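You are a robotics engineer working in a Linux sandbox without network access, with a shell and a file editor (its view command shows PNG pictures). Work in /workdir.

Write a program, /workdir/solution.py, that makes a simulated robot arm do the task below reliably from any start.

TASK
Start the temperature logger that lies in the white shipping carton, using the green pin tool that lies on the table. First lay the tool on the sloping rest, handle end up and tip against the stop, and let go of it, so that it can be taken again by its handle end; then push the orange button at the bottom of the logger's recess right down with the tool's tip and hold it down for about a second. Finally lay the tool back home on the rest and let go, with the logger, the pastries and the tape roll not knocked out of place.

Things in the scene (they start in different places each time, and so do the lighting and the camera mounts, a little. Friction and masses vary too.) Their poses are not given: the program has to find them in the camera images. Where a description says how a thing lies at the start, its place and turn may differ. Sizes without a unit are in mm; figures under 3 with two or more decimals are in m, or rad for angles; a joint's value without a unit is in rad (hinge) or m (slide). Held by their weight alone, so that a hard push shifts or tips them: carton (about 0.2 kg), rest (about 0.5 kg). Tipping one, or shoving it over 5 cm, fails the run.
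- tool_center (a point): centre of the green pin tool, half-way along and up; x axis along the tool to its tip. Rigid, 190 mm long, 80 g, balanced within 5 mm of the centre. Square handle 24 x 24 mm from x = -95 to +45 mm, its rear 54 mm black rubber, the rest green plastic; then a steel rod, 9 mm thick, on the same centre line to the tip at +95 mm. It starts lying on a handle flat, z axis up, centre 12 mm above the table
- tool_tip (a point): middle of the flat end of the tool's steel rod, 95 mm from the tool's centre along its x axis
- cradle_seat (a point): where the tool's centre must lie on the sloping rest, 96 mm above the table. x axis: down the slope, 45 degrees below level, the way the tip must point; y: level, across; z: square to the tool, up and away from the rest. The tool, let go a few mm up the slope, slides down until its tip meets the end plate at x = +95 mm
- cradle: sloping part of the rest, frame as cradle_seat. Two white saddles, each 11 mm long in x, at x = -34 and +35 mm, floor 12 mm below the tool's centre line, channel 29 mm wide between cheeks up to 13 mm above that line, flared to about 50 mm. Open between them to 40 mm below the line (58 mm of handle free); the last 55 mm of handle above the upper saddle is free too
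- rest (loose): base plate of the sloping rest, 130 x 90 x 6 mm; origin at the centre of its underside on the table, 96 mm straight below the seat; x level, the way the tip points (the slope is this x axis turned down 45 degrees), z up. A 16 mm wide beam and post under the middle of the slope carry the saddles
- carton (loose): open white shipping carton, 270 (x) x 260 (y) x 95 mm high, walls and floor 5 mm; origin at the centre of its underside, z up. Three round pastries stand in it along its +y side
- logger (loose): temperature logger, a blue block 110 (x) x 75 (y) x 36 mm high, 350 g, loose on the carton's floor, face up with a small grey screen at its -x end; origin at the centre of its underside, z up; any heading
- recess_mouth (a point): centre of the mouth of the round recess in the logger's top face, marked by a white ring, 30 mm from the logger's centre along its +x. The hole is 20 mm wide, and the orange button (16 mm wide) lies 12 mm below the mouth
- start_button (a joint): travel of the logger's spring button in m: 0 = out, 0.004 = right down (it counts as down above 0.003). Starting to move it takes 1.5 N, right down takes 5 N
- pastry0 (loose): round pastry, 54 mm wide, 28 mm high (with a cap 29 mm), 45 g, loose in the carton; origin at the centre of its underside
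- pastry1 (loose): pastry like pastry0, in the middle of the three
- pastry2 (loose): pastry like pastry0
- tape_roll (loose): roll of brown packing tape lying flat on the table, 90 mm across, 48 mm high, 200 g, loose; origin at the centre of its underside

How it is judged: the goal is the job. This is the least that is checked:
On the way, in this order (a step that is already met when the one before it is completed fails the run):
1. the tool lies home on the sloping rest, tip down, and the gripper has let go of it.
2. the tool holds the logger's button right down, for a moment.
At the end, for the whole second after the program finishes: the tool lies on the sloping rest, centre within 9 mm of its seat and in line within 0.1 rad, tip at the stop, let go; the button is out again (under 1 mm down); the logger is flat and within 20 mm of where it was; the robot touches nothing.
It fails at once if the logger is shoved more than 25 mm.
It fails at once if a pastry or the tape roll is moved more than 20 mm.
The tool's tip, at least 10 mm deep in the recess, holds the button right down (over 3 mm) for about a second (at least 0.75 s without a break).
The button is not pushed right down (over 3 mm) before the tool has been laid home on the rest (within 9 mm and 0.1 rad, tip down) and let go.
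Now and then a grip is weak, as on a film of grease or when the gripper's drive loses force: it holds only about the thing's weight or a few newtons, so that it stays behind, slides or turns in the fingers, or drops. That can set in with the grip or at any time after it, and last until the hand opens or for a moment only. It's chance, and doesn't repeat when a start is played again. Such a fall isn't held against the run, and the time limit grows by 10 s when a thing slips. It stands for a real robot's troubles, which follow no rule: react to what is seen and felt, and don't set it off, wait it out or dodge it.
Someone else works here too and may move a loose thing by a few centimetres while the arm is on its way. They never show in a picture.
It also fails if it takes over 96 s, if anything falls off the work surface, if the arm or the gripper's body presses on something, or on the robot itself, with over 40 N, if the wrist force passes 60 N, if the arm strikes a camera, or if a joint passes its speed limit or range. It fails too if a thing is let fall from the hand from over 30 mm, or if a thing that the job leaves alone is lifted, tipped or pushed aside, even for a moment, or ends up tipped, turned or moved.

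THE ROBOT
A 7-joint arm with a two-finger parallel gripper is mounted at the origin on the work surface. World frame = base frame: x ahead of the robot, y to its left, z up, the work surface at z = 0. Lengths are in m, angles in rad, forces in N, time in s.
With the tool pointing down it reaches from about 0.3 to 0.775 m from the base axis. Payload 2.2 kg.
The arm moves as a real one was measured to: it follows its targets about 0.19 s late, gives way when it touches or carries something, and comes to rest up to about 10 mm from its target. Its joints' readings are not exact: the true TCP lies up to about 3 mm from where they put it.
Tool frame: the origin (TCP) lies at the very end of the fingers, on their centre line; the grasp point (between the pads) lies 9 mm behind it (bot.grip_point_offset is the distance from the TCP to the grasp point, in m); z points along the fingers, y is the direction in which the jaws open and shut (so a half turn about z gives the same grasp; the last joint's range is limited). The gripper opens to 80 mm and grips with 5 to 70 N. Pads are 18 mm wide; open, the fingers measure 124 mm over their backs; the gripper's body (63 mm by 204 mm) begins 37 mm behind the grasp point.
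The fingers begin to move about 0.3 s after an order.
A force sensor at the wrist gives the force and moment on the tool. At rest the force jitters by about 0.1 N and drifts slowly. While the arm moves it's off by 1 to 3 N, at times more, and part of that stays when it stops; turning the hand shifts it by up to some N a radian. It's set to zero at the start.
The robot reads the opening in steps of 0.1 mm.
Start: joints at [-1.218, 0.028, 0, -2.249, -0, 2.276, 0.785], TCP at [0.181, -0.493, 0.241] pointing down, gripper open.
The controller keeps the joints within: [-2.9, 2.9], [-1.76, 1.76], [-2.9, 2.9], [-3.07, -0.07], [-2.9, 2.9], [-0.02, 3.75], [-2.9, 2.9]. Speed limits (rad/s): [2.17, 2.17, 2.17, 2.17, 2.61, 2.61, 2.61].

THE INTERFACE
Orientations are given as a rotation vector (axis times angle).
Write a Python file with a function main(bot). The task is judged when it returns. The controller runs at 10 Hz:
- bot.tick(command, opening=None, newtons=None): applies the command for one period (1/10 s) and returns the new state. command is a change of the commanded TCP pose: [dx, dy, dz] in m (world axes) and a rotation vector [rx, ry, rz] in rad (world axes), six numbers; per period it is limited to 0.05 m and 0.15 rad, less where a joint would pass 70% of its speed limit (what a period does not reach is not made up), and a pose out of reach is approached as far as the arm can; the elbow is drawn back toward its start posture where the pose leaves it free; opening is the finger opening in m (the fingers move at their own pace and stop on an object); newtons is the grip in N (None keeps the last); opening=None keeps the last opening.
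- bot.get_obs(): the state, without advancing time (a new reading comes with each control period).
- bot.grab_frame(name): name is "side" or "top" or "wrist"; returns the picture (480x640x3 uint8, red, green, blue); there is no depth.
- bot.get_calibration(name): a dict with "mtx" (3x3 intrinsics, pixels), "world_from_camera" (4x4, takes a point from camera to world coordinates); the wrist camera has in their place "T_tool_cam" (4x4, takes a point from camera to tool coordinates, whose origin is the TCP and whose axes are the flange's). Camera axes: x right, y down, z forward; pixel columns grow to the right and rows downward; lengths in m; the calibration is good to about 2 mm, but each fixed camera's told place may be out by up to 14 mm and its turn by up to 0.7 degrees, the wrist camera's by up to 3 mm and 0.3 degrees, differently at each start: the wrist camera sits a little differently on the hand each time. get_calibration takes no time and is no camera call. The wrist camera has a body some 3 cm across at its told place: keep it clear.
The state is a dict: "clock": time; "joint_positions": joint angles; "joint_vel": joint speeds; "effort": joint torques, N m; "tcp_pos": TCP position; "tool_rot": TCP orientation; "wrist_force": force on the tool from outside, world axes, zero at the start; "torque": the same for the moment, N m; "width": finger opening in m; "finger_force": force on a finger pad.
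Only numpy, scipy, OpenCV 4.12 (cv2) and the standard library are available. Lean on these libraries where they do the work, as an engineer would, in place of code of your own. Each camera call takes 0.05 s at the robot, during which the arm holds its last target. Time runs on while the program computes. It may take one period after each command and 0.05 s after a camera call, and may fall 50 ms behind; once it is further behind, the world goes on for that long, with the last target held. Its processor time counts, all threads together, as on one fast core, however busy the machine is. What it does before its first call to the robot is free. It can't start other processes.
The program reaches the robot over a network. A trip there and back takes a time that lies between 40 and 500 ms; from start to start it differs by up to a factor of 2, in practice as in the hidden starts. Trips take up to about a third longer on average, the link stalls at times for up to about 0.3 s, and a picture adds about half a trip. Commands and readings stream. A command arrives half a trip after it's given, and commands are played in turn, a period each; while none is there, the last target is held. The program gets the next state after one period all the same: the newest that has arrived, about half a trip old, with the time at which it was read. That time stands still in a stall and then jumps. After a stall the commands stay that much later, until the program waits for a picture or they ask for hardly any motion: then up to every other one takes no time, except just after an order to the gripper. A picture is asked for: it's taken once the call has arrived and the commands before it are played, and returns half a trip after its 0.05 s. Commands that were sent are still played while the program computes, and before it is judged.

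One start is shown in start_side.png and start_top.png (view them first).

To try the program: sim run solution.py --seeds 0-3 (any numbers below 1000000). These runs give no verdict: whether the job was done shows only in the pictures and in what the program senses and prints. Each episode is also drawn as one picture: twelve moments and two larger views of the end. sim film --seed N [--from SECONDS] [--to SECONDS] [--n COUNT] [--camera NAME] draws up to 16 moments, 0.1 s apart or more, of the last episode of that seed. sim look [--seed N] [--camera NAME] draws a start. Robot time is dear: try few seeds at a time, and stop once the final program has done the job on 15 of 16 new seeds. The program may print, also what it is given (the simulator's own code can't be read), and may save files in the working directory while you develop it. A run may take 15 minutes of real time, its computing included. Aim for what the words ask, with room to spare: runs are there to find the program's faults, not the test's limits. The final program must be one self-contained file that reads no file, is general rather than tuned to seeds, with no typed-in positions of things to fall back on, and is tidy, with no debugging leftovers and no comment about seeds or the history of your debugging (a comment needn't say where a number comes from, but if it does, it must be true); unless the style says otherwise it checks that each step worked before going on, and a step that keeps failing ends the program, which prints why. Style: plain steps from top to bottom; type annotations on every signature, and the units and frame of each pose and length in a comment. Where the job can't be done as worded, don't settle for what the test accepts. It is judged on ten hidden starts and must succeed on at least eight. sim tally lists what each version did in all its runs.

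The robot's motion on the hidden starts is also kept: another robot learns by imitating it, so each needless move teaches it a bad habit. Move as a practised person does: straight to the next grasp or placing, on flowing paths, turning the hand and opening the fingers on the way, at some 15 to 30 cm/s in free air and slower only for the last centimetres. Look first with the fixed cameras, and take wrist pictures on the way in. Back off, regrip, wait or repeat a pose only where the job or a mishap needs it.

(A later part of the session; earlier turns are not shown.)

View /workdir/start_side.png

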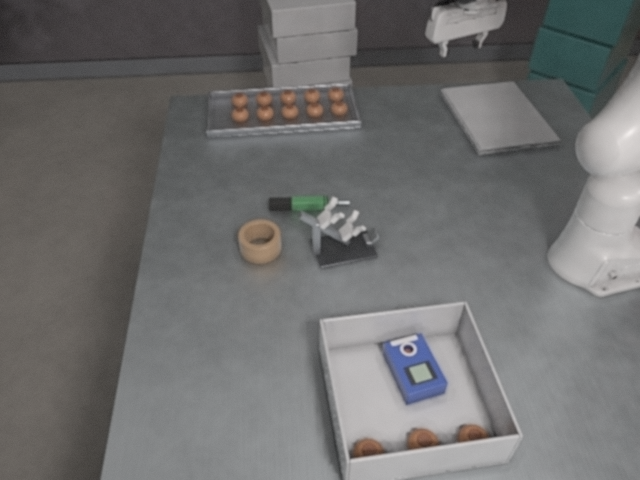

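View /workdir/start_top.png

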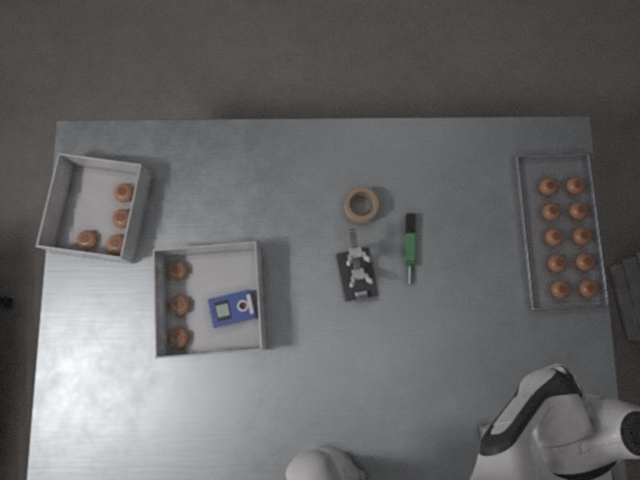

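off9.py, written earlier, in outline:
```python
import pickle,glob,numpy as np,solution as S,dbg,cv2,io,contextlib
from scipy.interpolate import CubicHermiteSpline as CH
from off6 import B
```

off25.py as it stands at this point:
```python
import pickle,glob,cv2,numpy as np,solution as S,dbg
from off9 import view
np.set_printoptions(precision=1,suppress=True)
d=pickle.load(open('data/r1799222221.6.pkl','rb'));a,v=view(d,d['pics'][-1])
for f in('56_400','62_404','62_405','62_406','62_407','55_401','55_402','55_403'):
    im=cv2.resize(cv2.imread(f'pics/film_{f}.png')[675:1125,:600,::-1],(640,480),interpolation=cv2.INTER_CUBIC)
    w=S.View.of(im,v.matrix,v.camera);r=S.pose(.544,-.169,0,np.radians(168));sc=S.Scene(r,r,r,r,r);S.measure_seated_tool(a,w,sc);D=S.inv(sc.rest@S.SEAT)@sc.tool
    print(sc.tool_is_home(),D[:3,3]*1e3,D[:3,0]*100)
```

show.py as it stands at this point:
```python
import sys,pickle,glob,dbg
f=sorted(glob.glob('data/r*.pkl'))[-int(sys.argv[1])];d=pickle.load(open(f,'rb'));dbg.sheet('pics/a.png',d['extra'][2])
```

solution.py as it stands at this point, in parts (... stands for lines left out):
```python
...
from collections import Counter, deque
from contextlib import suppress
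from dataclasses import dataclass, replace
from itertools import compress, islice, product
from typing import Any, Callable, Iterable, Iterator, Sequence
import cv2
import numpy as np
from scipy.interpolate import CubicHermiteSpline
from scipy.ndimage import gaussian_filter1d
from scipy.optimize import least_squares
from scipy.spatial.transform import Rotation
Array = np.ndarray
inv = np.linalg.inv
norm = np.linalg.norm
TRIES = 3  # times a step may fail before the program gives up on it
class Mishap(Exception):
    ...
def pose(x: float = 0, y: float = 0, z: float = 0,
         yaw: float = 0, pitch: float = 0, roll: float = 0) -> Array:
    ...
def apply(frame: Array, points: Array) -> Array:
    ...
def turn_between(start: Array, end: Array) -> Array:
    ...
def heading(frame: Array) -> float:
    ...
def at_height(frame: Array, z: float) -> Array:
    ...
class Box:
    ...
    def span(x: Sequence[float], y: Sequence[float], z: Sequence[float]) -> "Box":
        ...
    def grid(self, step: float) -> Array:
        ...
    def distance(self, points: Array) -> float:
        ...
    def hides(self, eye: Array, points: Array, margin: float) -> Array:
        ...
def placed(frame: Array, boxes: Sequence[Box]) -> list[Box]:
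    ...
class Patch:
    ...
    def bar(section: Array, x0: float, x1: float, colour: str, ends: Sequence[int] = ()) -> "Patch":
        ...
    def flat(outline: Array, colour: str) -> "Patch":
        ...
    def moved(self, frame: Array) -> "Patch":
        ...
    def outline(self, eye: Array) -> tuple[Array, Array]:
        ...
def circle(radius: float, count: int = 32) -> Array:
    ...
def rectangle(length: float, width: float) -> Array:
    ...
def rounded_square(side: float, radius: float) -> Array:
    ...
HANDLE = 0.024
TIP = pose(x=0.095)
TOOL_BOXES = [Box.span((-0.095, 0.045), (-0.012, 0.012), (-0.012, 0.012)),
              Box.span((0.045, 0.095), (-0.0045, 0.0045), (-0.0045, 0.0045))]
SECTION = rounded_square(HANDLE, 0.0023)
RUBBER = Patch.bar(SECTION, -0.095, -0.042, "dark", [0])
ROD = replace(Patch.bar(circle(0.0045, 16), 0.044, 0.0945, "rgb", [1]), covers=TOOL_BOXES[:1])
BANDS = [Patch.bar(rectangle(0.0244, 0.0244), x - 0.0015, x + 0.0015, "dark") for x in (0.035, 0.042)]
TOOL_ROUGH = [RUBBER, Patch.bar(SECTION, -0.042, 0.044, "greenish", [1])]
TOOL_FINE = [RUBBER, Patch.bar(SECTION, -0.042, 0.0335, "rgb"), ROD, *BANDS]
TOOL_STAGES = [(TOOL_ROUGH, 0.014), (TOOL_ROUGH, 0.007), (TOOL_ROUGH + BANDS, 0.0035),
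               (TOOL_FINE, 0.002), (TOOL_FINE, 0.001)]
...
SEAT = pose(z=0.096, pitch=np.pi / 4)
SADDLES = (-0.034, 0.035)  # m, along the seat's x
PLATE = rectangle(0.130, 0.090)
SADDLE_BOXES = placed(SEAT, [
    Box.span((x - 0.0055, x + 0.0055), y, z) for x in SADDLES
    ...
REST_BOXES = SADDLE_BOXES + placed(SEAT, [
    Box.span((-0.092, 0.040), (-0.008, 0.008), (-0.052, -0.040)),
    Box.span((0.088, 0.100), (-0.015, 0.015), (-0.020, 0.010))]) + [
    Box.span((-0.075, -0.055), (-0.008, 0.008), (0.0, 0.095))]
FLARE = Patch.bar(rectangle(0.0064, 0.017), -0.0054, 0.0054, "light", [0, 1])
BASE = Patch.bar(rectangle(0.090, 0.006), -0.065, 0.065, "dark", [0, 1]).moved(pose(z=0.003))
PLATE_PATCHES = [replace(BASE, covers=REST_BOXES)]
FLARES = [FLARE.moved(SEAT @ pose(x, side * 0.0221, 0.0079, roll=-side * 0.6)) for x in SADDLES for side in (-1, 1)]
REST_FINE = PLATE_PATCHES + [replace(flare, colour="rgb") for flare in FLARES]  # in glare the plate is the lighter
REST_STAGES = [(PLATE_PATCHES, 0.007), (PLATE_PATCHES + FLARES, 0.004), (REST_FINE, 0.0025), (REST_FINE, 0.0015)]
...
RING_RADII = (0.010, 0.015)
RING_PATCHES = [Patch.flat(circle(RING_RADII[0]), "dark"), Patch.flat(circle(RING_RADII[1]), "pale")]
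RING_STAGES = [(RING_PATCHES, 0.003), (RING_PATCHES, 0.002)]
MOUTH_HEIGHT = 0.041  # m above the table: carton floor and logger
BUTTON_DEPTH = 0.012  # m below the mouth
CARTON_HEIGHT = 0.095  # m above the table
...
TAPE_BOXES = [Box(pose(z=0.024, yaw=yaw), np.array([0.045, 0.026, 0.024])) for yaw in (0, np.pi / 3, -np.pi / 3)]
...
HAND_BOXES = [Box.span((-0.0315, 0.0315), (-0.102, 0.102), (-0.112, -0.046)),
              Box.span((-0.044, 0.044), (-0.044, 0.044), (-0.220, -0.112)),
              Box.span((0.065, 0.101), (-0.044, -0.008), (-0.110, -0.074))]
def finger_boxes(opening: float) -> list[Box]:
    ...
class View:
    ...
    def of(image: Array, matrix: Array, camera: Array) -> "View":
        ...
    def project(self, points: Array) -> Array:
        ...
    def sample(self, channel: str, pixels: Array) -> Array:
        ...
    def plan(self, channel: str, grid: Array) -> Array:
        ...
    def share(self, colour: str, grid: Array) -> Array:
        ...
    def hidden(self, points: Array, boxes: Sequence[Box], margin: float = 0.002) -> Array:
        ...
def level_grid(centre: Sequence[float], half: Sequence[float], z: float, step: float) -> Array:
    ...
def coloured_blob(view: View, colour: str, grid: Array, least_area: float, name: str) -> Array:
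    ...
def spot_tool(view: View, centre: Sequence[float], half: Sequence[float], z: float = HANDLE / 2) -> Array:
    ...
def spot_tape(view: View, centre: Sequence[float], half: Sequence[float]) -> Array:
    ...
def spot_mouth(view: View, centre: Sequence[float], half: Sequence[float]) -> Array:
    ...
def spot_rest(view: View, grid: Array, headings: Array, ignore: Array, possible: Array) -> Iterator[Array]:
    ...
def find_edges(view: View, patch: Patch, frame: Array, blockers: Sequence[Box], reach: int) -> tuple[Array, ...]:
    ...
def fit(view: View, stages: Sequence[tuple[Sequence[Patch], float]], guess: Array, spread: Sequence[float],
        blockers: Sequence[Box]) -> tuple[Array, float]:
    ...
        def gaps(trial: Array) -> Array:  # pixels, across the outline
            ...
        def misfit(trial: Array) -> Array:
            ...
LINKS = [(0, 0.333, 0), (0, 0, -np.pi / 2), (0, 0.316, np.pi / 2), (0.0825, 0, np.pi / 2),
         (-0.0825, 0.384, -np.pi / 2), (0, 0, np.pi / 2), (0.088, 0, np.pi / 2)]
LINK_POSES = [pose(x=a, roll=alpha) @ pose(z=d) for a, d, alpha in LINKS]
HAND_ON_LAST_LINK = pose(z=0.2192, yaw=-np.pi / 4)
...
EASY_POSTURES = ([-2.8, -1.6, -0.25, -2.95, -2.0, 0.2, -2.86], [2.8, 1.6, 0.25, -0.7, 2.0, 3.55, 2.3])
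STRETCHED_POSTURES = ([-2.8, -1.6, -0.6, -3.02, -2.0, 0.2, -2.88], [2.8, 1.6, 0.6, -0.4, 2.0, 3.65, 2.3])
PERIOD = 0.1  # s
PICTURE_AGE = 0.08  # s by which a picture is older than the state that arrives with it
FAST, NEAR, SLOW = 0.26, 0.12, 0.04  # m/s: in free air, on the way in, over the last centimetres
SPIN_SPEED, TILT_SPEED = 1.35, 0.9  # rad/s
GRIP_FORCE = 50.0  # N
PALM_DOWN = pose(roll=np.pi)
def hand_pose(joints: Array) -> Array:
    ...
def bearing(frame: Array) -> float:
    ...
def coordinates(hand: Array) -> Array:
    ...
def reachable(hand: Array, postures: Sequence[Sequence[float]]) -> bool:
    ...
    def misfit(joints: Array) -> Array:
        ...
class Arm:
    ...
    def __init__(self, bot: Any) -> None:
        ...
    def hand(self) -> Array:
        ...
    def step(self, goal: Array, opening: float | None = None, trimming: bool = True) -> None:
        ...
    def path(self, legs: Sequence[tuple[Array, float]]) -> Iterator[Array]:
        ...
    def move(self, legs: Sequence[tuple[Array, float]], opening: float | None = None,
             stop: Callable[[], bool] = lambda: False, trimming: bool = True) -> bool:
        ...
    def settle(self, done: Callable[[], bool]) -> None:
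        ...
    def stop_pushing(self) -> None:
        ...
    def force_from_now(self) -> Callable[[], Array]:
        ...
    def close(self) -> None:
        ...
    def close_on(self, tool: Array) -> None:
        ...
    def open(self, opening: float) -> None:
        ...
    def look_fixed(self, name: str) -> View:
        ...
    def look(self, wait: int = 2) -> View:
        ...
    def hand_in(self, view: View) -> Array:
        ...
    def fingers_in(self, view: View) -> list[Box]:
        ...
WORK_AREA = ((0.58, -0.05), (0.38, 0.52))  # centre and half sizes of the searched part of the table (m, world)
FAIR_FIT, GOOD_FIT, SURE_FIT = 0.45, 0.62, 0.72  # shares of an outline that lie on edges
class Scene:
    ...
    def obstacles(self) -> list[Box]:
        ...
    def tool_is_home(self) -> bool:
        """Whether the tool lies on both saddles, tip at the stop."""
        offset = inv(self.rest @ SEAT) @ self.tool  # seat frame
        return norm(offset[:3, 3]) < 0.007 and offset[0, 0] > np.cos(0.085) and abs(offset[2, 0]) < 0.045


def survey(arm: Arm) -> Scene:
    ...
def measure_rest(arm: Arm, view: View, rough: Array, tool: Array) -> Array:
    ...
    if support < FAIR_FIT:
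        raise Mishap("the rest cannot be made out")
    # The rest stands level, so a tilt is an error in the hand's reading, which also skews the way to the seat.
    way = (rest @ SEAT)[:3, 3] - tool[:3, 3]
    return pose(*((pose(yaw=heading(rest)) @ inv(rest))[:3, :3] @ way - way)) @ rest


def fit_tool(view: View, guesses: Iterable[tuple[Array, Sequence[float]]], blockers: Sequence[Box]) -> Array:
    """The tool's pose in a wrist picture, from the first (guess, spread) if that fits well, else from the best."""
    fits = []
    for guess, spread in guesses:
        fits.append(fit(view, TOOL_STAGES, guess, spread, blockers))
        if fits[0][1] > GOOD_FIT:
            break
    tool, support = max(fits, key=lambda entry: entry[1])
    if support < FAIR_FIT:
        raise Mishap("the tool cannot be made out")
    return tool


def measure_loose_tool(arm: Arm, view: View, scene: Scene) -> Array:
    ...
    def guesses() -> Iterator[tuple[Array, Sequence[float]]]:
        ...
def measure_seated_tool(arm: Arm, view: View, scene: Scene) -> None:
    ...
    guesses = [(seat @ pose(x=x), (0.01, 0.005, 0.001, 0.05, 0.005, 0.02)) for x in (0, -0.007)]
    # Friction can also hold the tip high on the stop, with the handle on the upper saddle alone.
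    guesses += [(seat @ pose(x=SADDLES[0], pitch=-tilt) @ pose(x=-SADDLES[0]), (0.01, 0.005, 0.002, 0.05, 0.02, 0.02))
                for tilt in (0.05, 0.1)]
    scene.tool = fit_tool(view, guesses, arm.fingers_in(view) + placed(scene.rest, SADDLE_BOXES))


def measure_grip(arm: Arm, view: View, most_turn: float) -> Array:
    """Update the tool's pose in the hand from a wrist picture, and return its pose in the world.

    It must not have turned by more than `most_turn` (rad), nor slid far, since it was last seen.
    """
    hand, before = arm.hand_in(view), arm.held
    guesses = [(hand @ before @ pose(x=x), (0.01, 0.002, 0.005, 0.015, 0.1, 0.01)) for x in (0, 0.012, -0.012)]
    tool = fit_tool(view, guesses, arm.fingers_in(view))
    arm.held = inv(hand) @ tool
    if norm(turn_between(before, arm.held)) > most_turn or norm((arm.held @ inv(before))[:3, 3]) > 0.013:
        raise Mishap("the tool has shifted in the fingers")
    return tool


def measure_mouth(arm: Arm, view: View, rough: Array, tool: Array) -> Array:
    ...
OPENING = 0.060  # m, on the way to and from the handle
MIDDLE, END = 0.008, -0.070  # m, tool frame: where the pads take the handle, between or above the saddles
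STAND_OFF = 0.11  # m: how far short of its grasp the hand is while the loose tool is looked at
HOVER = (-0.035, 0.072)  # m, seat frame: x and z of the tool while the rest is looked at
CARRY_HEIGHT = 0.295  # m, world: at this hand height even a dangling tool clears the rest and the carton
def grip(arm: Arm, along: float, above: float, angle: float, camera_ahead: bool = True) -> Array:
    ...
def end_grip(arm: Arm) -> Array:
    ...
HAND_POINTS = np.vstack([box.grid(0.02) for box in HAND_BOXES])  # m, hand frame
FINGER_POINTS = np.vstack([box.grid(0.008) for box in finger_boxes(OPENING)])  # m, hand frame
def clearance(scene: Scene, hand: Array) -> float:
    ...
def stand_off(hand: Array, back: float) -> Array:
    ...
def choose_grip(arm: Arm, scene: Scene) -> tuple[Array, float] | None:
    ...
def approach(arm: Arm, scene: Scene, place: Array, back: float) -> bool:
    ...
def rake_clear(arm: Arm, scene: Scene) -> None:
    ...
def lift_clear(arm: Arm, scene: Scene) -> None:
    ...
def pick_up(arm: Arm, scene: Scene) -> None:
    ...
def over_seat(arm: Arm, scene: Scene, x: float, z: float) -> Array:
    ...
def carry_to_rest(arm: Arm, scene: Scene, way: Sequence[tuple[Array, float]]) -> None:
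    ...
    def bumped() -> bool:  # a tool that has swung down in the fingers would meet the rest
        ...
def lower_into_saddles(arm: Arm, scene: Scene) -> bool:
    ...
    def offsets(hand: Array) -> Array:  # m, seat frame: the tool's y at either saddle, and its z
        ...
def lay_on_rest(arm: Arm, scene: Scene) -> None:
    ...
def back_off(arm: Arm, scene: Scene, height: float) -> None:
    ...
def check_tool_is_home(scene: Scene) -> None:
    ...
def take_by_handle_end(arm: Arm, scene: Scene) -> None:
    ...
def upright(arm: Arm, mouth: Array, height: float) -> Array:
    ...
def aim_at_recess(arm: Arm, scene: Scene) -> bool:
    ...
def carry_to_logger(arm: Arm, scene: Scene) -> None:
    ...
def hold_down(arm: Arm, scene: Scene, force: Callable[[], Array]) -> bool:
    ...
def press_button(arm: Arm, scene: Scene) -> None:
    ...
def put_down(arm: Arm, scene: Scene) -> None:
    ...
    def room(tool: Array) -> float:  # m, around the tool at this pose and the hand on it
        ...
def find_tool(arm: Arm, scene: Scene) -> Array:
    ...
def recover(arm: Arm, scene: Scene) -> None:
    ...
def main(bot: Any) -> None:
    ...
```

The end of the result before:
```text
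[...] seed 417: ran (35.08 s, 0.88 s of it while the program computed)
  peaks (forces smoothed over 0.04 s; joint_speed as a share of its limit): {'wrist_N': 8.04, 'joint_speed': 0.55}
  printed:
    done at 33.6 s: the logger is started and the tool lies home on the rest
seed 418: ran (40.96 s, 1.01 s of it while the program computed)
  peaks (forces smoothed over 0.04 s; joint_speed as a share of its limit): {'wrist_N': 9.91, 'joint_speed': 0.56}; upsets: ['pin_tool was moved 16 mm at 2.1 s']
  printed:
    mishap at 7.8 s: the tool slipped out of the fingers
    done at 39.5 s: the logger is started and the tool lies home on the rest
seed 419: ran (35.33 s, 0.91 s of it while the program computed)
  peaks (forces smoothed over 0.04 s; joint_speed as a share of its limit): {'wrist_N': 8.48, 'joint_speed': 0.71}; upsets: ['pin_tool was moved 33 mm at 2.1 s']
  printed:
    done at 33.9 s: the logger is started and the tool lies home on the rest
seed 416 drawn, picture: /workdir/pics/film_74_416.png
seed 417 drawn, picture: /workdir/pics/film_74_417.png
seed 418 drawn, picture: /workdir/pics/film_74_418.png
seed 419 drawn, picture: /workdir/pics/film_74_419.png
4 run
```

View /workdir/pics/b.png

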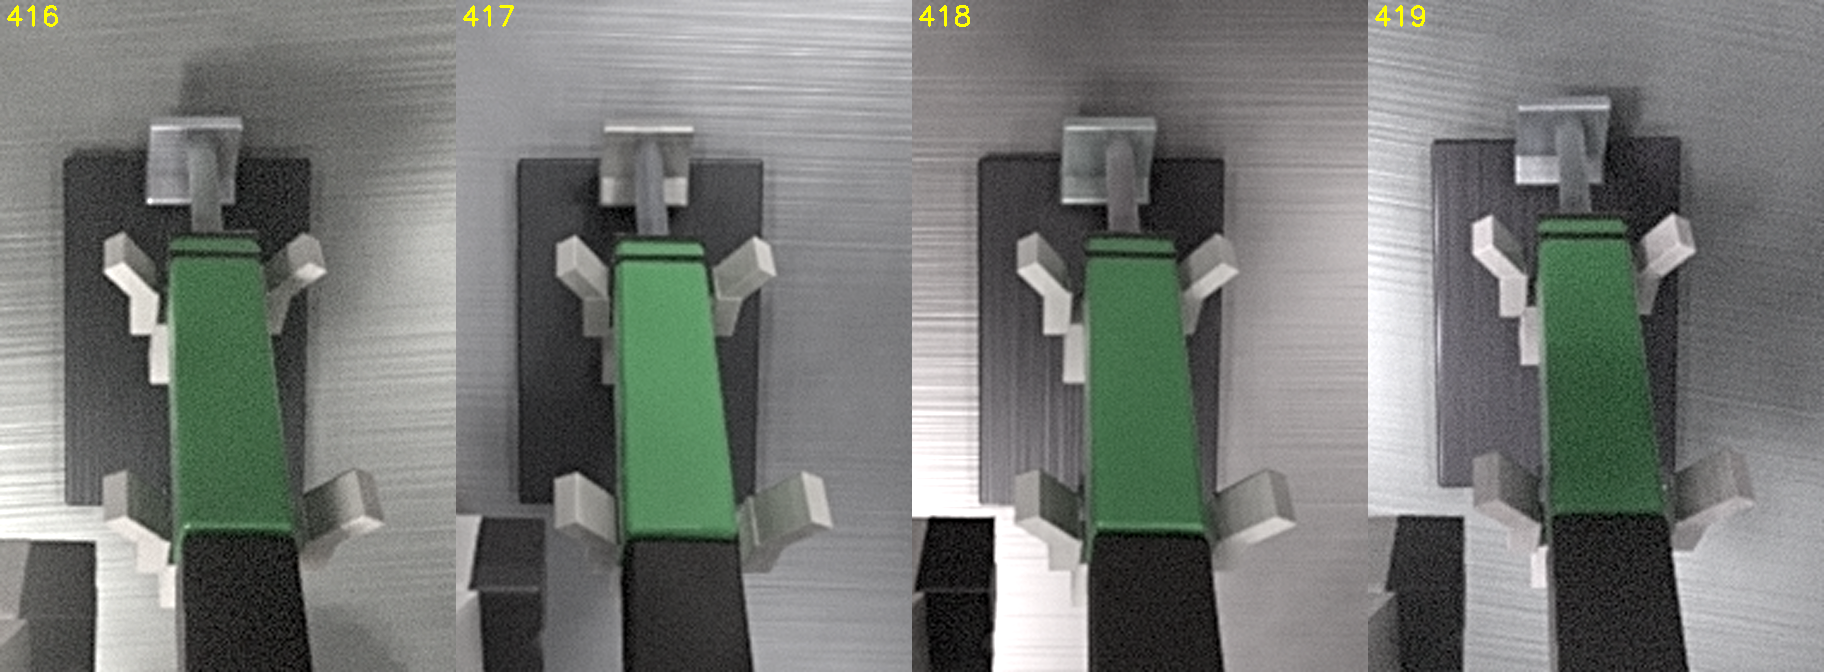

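```bash
cd /workdir && cp solution.py v6.py; sim film --seed 416 --from 10.5 --to 19.5 --n 16 --camera wrist; sim tally | tail -6
```

View /workdir/pics/part_8_416.png

```text
picture: /workdir/pics/part_8_416.png
version 15, dev.py: 4 runs, on seeds 262,264,282,303; peak wrist force 10 N, highest fall 2 mm, largest shift of a thing to be left alone 2 mm
version 16, solution.py: 4 runs, on seeds 400-403; peak wrist force 10 N, highest fall 2 mm, largest shift of a thing to be left alone 3 mm
version 17, dev.py: 1 runs, on seeds 400; peak wrist force 8 N, highest fall 1 mm, largest shift of a thing to be left alone 0 mm
version 18, inj_w.py: 1 runs, on seeds 400; peak wrist force 2 N, highest fall 3 mm, largest shift of a thing to be left alone 0 mm
version 19, inj_w.py: 1 runs, on seeds 400; peak wrist force 9 N, highest fall 6 mm, largest shift of a thing to be left alone 0 mm
version 20, solution.py as it stands: 16 runs, on seeds 404-419; peak wrist force 10 N, highest fall 3 mm, largest shift of a thing to be left alone 3 mm
```

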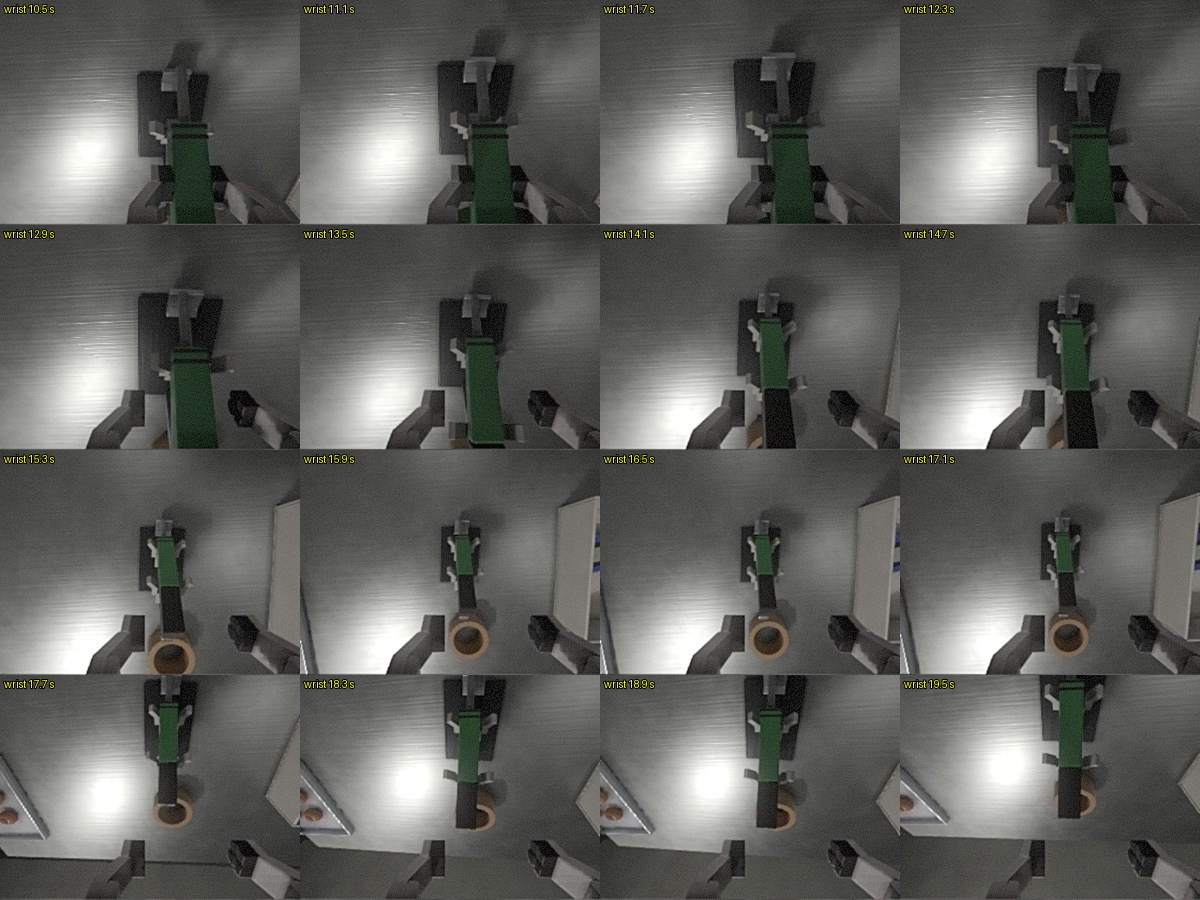

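```bash
cd /workdir && echo '# e' >> dev.py && sim run dev.py --seeds 413,416 > o.txt; grep -v -e held -e ' open ' -e 'fit ring' o.txt | grep -A9 -e back_off -e find_tool -e ^seed | cut -c1-140 | head -130
```

```text
seed 413: ran (37.12 s, 1.18 s of it while the program computed)
  peaks (forces smoothed over 0.04 s; joint_speed as a share of its limit): {'wrist_N': 8.53, 'joint_speed': 0.68}; upsets: ['pin_tool was m
  printed:
    0.0 pick_up
    0.0 approach
       fit tool pos [ 541.5 -453.6   10.6] ypr [-165.6   -0.1    0.1] d [-2.7  1.1 -1.4] [-2.8 -0.1  0.1] sup 0.8
      6.0 close_on err [-0.  0. -0.] [ 0.1 -0.  -0. ] F [ 0.  -0.2  0.1] w 0.023738000000000002 ff 49.9 q [-0.59  1.04 -0.08 -1.23 -0.23  2.
    6.0 carry_to_rest
    8.9 lay_on_rest
       fit tool pos [469.2 -99.6 171.5] ypr [169.5  44.2  -0.6] d [-2.3 -2.   0.2] [-0.2  0.1  0.4] sup 0.95
--
    12.7 back_off
       fit rest pos [ 485.7 -118.7   -2. ] ypr [169.5  -0.3   0.8] d [-1.7  3.9 -2. ] [-1.  -0.3  0.8] sup 0.74
       fit tool pos [ 485.5 -118.    91.8] ypr [171.5  44.7   1. ] d [ 2.1  0.7 -0.9] [ 0.8 -0.  -1. ] sup 0.88
    16.8 take_by_handle_end
      18.9 close_on err [-1.2  1.9 -0.7] [ 0.7  0.4 -0.2] F [-0.6  0.2  1.4] w 0.023595 ff 49.1 q [-0.38  0.4   0.17 -2.   -0.12  2.13 -2.34
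       fit tool pos [ 474.4 -115.2  114.3] ypr [168.3  45.3  -0.7] d [-1.4 -0.6  0.7] [-2.1  1.1  0.5] sup 0.76
    19.8 carry_to_logger
       fit tool pos [465.5 260.9 221.1] ypr [130.1  84.9 -79.2] d [ 1.  -0.1 -0.3] [-0.1  0.2  0.3] sup 0.82
    24.0 press_button
       fit tool pos [470.7 251.8 148.3] ypr [154.4  88.8 -52.2] d [-0.4 -0.1 -0.2] [ 0.2 -0.6  0.4] sup 0.82
--
    34.2 back_off
       fit rest pos [ 486.  -120.5   -2.6] ypr [167.8  -0.3   0.8] d [-3.6  3.2 -2.6] [-0.3 -0.3  0.8] sup 0.68
       fit rest pos [ 457.5 -114.    -0.6] ypr [167.3   0.1   0.3] d [ 9.9 -1.3 -0.6] [-4.9  0.1  0.3] sup 0.13
       fit rest pos [ 494.4 -122.2    1.4] ypr [167.6  -0.2   0.6] d [4.5 2.1 1.4] [-4.6 -0.2  0.6] sup 0.33
       fit rest pos [ 474.2 -107.6   -0.4] ypr [-172.7   -0.     0. ] d [ 1.3  2.8 -0.4] [-0.9 -0.   0. ] sup 0.2
       fit rest pos [ 455.9 -113.7   -0.4] ypr [167.5   0.    0.2] d [-4.9  0.1 -0.4] [-0.7  0.   0.2] sup 0.14
       fit rest pos [ 529.1 -129.8   -1.5] ypr [168.2   0.    0.1] d [-2.3  5.  -1.5] [-8.   0.   0.1] sup 0.1
       fit tool pos [ 486.2 -117.4   91.6] ypr [166.5  44.7  -0.4] d [ 2.  -1.7 -0.6] [-1.5  0.  -0.1] sup 0.64
    done at 35.5 s: the logger is started and the tool lies home on the rest
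    /workdir/data/r1799222843.5.pkl
seed 416: ran (52.72 s, 1.63 s of it while the program computed)
  peaks (forces smoothed over 0.04 s; joint_speed as a share of its limit): {'wrist_N': 8.47, 'joint_speed': 0.63}
  printed:
    0.0 pick_up
    0.0 approach
       fit tool pos [ 479.7 -371.    10.1] ypr [83.   0.1  0. ] d [-0.4 -0.1 -1.9] [0.4 0.1 0. ] sup 0.73
      6.1 close_on err [-1.4  1.7  1. ] [-0.1  0.6  0.7] F [ 0.3 -0.5  0.7] w 0.023738000000000002 ff 49.7 q [-1.03  0.9   0.29 -1.59  0.32 
    6.1 carry_to_rest
    8.6 lay_on_rest
       fit tool pos [ 469.4 -155.   166.7] ypr [179.5  42.1  -0.2] d [-3.  -0.9 -4.5] [-0.1 -1.6 -0.1] sup 0.09
--
    15.5 find_tool
       fit tool pos [ 472.6 -384.1   10. ] ypr [140.8   0.1   0. ] d [ 0.7 -0.1 -2. ] [0.1 0.1 0. ] sup 0.82
    16.0 pick_up
    16.0 approach
       fit tool pos [ 471.1 -384.2   10.5] ypr [140.7  -0.3   0.1] d [-6.  -0.3 -1.5] [-0.7 -0.3  0.1] sup 0.85
      22.3 close_on err [ 1.6 -2.1 -2.8] [0.  0.2 0. ] F [0.4 0.3 0.7] w 0.023738000000000002 ff 49.6 q [-0.62  0.91 -0.08 -1.46  0.07  1.84
    22.3 carry_to_rest
    24.7 lay_on_rest
       fit tool pos [ 461.6 -158.9  171.6] ypr [179.9  43.7   0.3] d [-1.8  0.5  1.5] [0.2 0.2 0.3] sup 0.85
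       fit rest pos [ 504.7 -148.8   -0.4] ypr [176.2  -0.1  -0. ] d [-1.7  0.7 -0.4] [ 0.2 -0.1 -0. ] sup 0.83
--
    28.3 back_off
       fit rest pos [ 504.9 -150.9   -0.8] ypr [175.8  -0.3   0.9] d [-0.2  2.  -0.8] [-0.4 -0.3  0.9] sup 0.7
       fit rest pos [ 489.9 -149.8   -1.3] ypr [175.7  -0.    0.6] d [-1.1  0.9 -1.3] [-0.5 -0.   0.6] sup 0.33
       fit rest pos [ 471.8 -148.4    0.2] ypr [175.9  -0.1  -0. ] d [ 1.  -0.4  0.2] [-4.3 -0.1 -0. ] sup 0.15
       fit rest pos [ 478.  -137.2   -1.7] ypr [154.3  -0.   -0.1] d [-6.4  2.3 -1.7] [-5.9 -0.  -0.1] sup 0.18
       fit rest pos [ 456.3 -147.3   -2.2] ypr [175.8   0.    0.3] d [ 0.6 -1.5 -2.2] [-4.4  0.   0.3] sup 0.11
       fit rest pos [ 510.7 -140.3   -2.8] ypr [-169.6    0.1    0. ] d [ 2.8  2.9 -2.8] [-1.8  0.1  0. ] sup 0.2
       fit tool pos [ 504.2 -150.4   93.6] ypr [178.1  44.8   3.1] d [ 2.   1.1 -0.2] [1.  0.1 0.9] sup 0.86
    32.4 take_by_handle_end
      34.5 close_on err [ 0.1  1.8 -2.2] [ 0.6  0.1 -0.2] F [-0.1  0.1  1.4] w 0.023452 ff 49.7 q [-0.29  0.45  0.04 -1.91 -0.13  2.1  -2.45
--
    50.0 back_off
       fit rest pos [ 505.2 -151.8   -1.3] ypr [176.2  -0.3   0.8] d [-0.2 -0.2 -1.3] [ 0.  -0.3  0.8] sup 0.77
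       fit tool pos [ 504.5 -150.4   93.3] ypr [175.1  44.9  -0. ] d [ 1.8  0.  -0.1] [-1.4  0.2  0.2] sup 0.82
    done at 51.2 s: the logger is started and the tool lies home on the rest
    /workdir/data/r1799222854.6.pkl
seed 413 drawn, picture: /workdir/pics/film_76_413.png
seed 416 drawn, picture: /workdir/pics/film_76_416.png
2 run
```

```bash
cd /workdir && python - <<'E'
s=open('solution.py').read()
old=s[s.index("def fit_tool("):s.index("def measure_grip(")]
new='''def fit_tool(view: View, guesses: Iterable[tuple[Array, Sequence[float]]], blockers: Sequence[Box],
             trusted: int = 1) -> Array:
    """The tool's pose in a wrist picture, from the best (guess, spread).

    The search ends early if one of the first `trusted` guesses fits well.
    """
    fits = []
    for guess, spread in guesses:
        fits.append(fit(view, TOOL_STAGES, guess, spread, blockers))
        if len(fits) <= trusted and fits[-1][1] > GOOD_FIT:
            break
    tool, support = max(fits, key=lambda entry: entry[1])
    if support < FAIR_FIT:
        raise Mishap("the tool cannot be made out")
    return tool


def measure_loose_tool(arm: Arm, view: View, scene: Scene) -> Array:
    """The pose of the tool, lying flat, on the rest or leaning on something, from a wrist picture."""
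    area = (view.camera[:2, 3], (0.3, 0.3))

    def guesses() -> Iterator[tuple[Array, Sequence[float]]]:
        yield spot_tool(view, *area), (0.02, 0.02, 0.002, 0.1, 0.005, 0.005)
        yield scene.rest @ SEAT, (0.01, 0.005, 0.003, 0.05, 0.015, 0.02)
        loose = (0.02, 0.02, 0.02, 0.2, 0.2, 0.15)
        yield scene.tool, loose
        for pitch in (0, 0.3, -0.3, 0.7, -0.7, 1.1):
            level = spot_tool(view, *area, 0.015 + 0.095 * abs(np.sin(pitch)))
            for yaw in (0, np.pi):
                yield level @ pose(yaw=yaw, pitch=pitch), loose

    return fit_tool(view, guesses(), arm.fingers_in(view) + placed(scene.rest, SADDLE_BOXES), trusted=2)


def measure_seated_tool(arm: Arm, view: View, scene: Scene) -> None:
    """Update the poses of the rest and of the tool on it from a wrist picture."""
    scene.rest = measure_rest(arm, view, scene.rest, scene.rest @ SEAT)
    seat = scene.rest @ SEAT
    blockers = arm.fingers_in(view) + placed(scene.rest, SADDLE_BOXES)
    try:
        guesses = [(seat @ pose(x=x), (0.01, 0.005, 0.001, 0.05, 0.005, 0.02)) for x in (0, -0.007)]
        scene.tool = fit_tool(view, guesses, blockers)
    except Mishap:  # friction can hold the tip high on the stop, with the handle on the upper saddle alone
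        guesses = [(seat @ pose(x=SADDLES[0], pitch=-tilt) @ pose(x=-SADDLES[0]), (0.01, 0.005, 0.002, 0.05, 0.02, 0.02))
                   for tilt in (0.05, 0.1)]
        scene.tool = fit_tool(view, guesses, blockers)


'''
new=new.replace('''        guesses = [(seat @ pose(x=SADDLES[0], pitch=-tilt) @ pose(x=-SADDLES[0]), (0.01, 0.005, 0.002, 0.05, 0.02, 0.02))
                   for tilt in (0.05, 0.1)]
        scene.tool = fit_tool(view, guesses, blockers)
''','''        wedged = [seat @ pose(x=SADDLES[0], pitch=-tilt) @ pose(x=-SADDLES[0]) for tilt in (0.05, 0.1)]
        scene.tool = fit_tool(view, [(guess, (0.01, 0.005, 0.002, 0.05, 0.02, 0.02)) for guess in wedged], blockers)
''')
s=s.replace(old,new).replace("abs(offset[2, 0]) < 0.045","abs(offset[2, 0]) < 0.06")
open('solution.py','w').write(s)
E
awk 'length>120' solution.py
cat > an13.py <<'E'
import pickle,glob,numpy as np,solution as S,v6,dbg,io,contextlib,re
from off9 import view
np.set_printoptions(precision=1,suppress=True,linewidth=200,sign=' ',floatmode='fixed')
n=0
for f in sorted(glob.glob('data/r*.pkl'))[12:]:
    d=pickle.load(open(f,'rb'));ev=d['extra'][0];c=d['cal']['top']
    class A:look_fixed=staticmethod(lambda n:S.View.of(d['pics'][0][1],c['mtx'],c['world_from_camera']))
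    s0=S.survey(A);r=s0.rest
    for k,(i,nm) in enumerate(ev):
        if nm not in('back_off','find_tool'):continue
        try:p=[p for p in d['pics'] if p[4]>i][0]
        except IndexError:continue
        a,v=view(d,p);o=io.StringIO();sc=S.Scene(s0.tool,r,r,r,r)
        with contextlib.redirect_stdout(o):
          try:
            if nm=='back_off':
                S.measure_seated_tool(a,v,sc);r=sc.rest;T=sc.tool
                seat=r@S.SEAT;W,sw=dbg._fit(v,S.TOOL_STAGES,T,(0.01, 0.005, 0.002, 0.05, 0.03, 0.02),a.fingers_in(v)+S.placed(r,S.SADDLE_BOXES));free=(S.inv(seat)@W)[2,0]
            else:T=sc.tool=S.measure_loose_tool(a,v,sc)
          except S.Mishap as e:T=None
        sup=re.findall(r'fit tool.*sup (\S+)',o.getvalue());n+=1
        if T is None:print(f[12:-4],nm,'FAIL',sup[:4]);continue
        D=S.inv(r@S.SEAT)@T
        if nm=='find_tool':print(f[12:-4],nm,D[:3,3]*1e3,D[1:3,0]*100,sup[:3],len(sup))
        elif not sc.tool_is_home() or len(sup)>1 or abs(free)>.02:print(f[12:-4],nm,sc.tool_is_home(),D[:3,3]*1e3,D[1:3,0]*100,sup,'free %.3f %.2f'%(free,sw))
print(n)
E
python an13.py; sed -i "s/for f in(.*):/for f in('55_400',):/" off25.py; python off25.py | tail -5
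```

```text
8959.9 back_off FAIL ['0.22', '0.21', '0.28', '0.29']
9685.0 find_tool [ 65.3 244.3 -55.0] [-89.8  31.2] ['0.85'] 1
9712.2 find_tool [ 52.0   2.8   7.4] [ 3.7  5.9] ['0.28', '0.18', '0.0'] 15
9776.6 find_tool [ 148.0  202.1   23.7] [-34.8  66.3] ['0.65'] 1
0038.2 back_off True [ 1.1  1.7  1.7] [-0.2  0.7] ['0.93'] free 0.022 0.95
1040.6 find_tool [ 57.0  86.4 -59.4] [-6.4 70.5] ['0.8'] 1
1040.6 find_tool [ 58.9  88.6 -59.5] [-6.2 70.6] ['0.89'] 1
1040.6 find_tool [ 60.9  90.7 -58.8] [-6.8 70.6] ['0.79'] 1
1073.3 find_tool [ 93.3 159.5 -26.2] [-17.2  69.6] ['0.85'] 1
1073.3 back_off True [ 1.5 -0.1 -0.1] [ 1.0  0.1] ['0.77'] free 0.030 0.63
1073.3 back_off True [ 0.8  0.4  2.2] [-3.0  0.7] ['0.76'] free 0.024 0.76
1086.3 find_tool [-1.2  1.1  0.9] [-2.4  0.8] ['0.48', '0.85'] 2
1287.6 find_tool [105.0 203.4 -13.5] [-41.0  64.4] ['0.79'] 1
2336.6 back_off FAIL ['0.31', '0.23', '0.26', '0.27']
2336.6 find_tool [ 65.1   4.8   7.2] [-0.8 12.2] ['0.52', '0.12', '0.0'] 15
2336.6 find_tool [ 65.6   4.3   6.4] [-1.0 11.9] ['0.53', '0.09', '0.0'] 15
2336.6 find_tool [ 64.5   4.4   7.2] [-1.0 12.0] ['0.53', '0.12', '0.0'] 15
2479.5 back_off FAIL ['0.27', '0.19', '0.3', '0.24']
2479.5 find_tool [73.8  1.7 -0.3] [  0.3  16.3] ['0.47', '0.14', '0.0'] 15
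2479.5 find_tool [ 25.7 141.4 -96.7] [-30.5  67.5] ['0.88'] 1
2479.5 find_tool [ 2.1  3.2 -0.9] [-1.1  0.4] ['0.56', '0.9'] 2
2843.5 back_off True [ 1.8 -1.7 -0.5] [-2.6 -0.0] ['0.64'] free 0.029 0.78
2854.6 find_tool [ 76.7 224.1 -44.9] [-63.3  54.7] ['0.82'] 1
73
   fit rest pos [ 493.9 -163.6   -2.2] ypr [168.5   0.   -0. ] d [-2.4  2.1 -2.2] [ 0.5  0.  -0. ] sup 0.1
   fit tool pos [ 546.  -169.8   94. ] ypr [169.2  44.8   1.6] d [ 1.  -2.7 -0.6] [0.2 0.1 0.3] sup 0.41
   fit tool pos [ 546.  -169.8   94.1] ypr [169.2  44.8   1.6] d [ 8.  -2.7 -0.6] [0.2 0.1 0.3] sup 0.41
   fit tool pos [ 543.2 -169.6   96.3] ypr [169.8  41.3   1.8] d [ 1.5 -2.2  1.2] [ 0.7 -0.6  0.2] sup 0.82
False [ 1.3 -2.2  3. ] [99.8  1.1  6. ]
```

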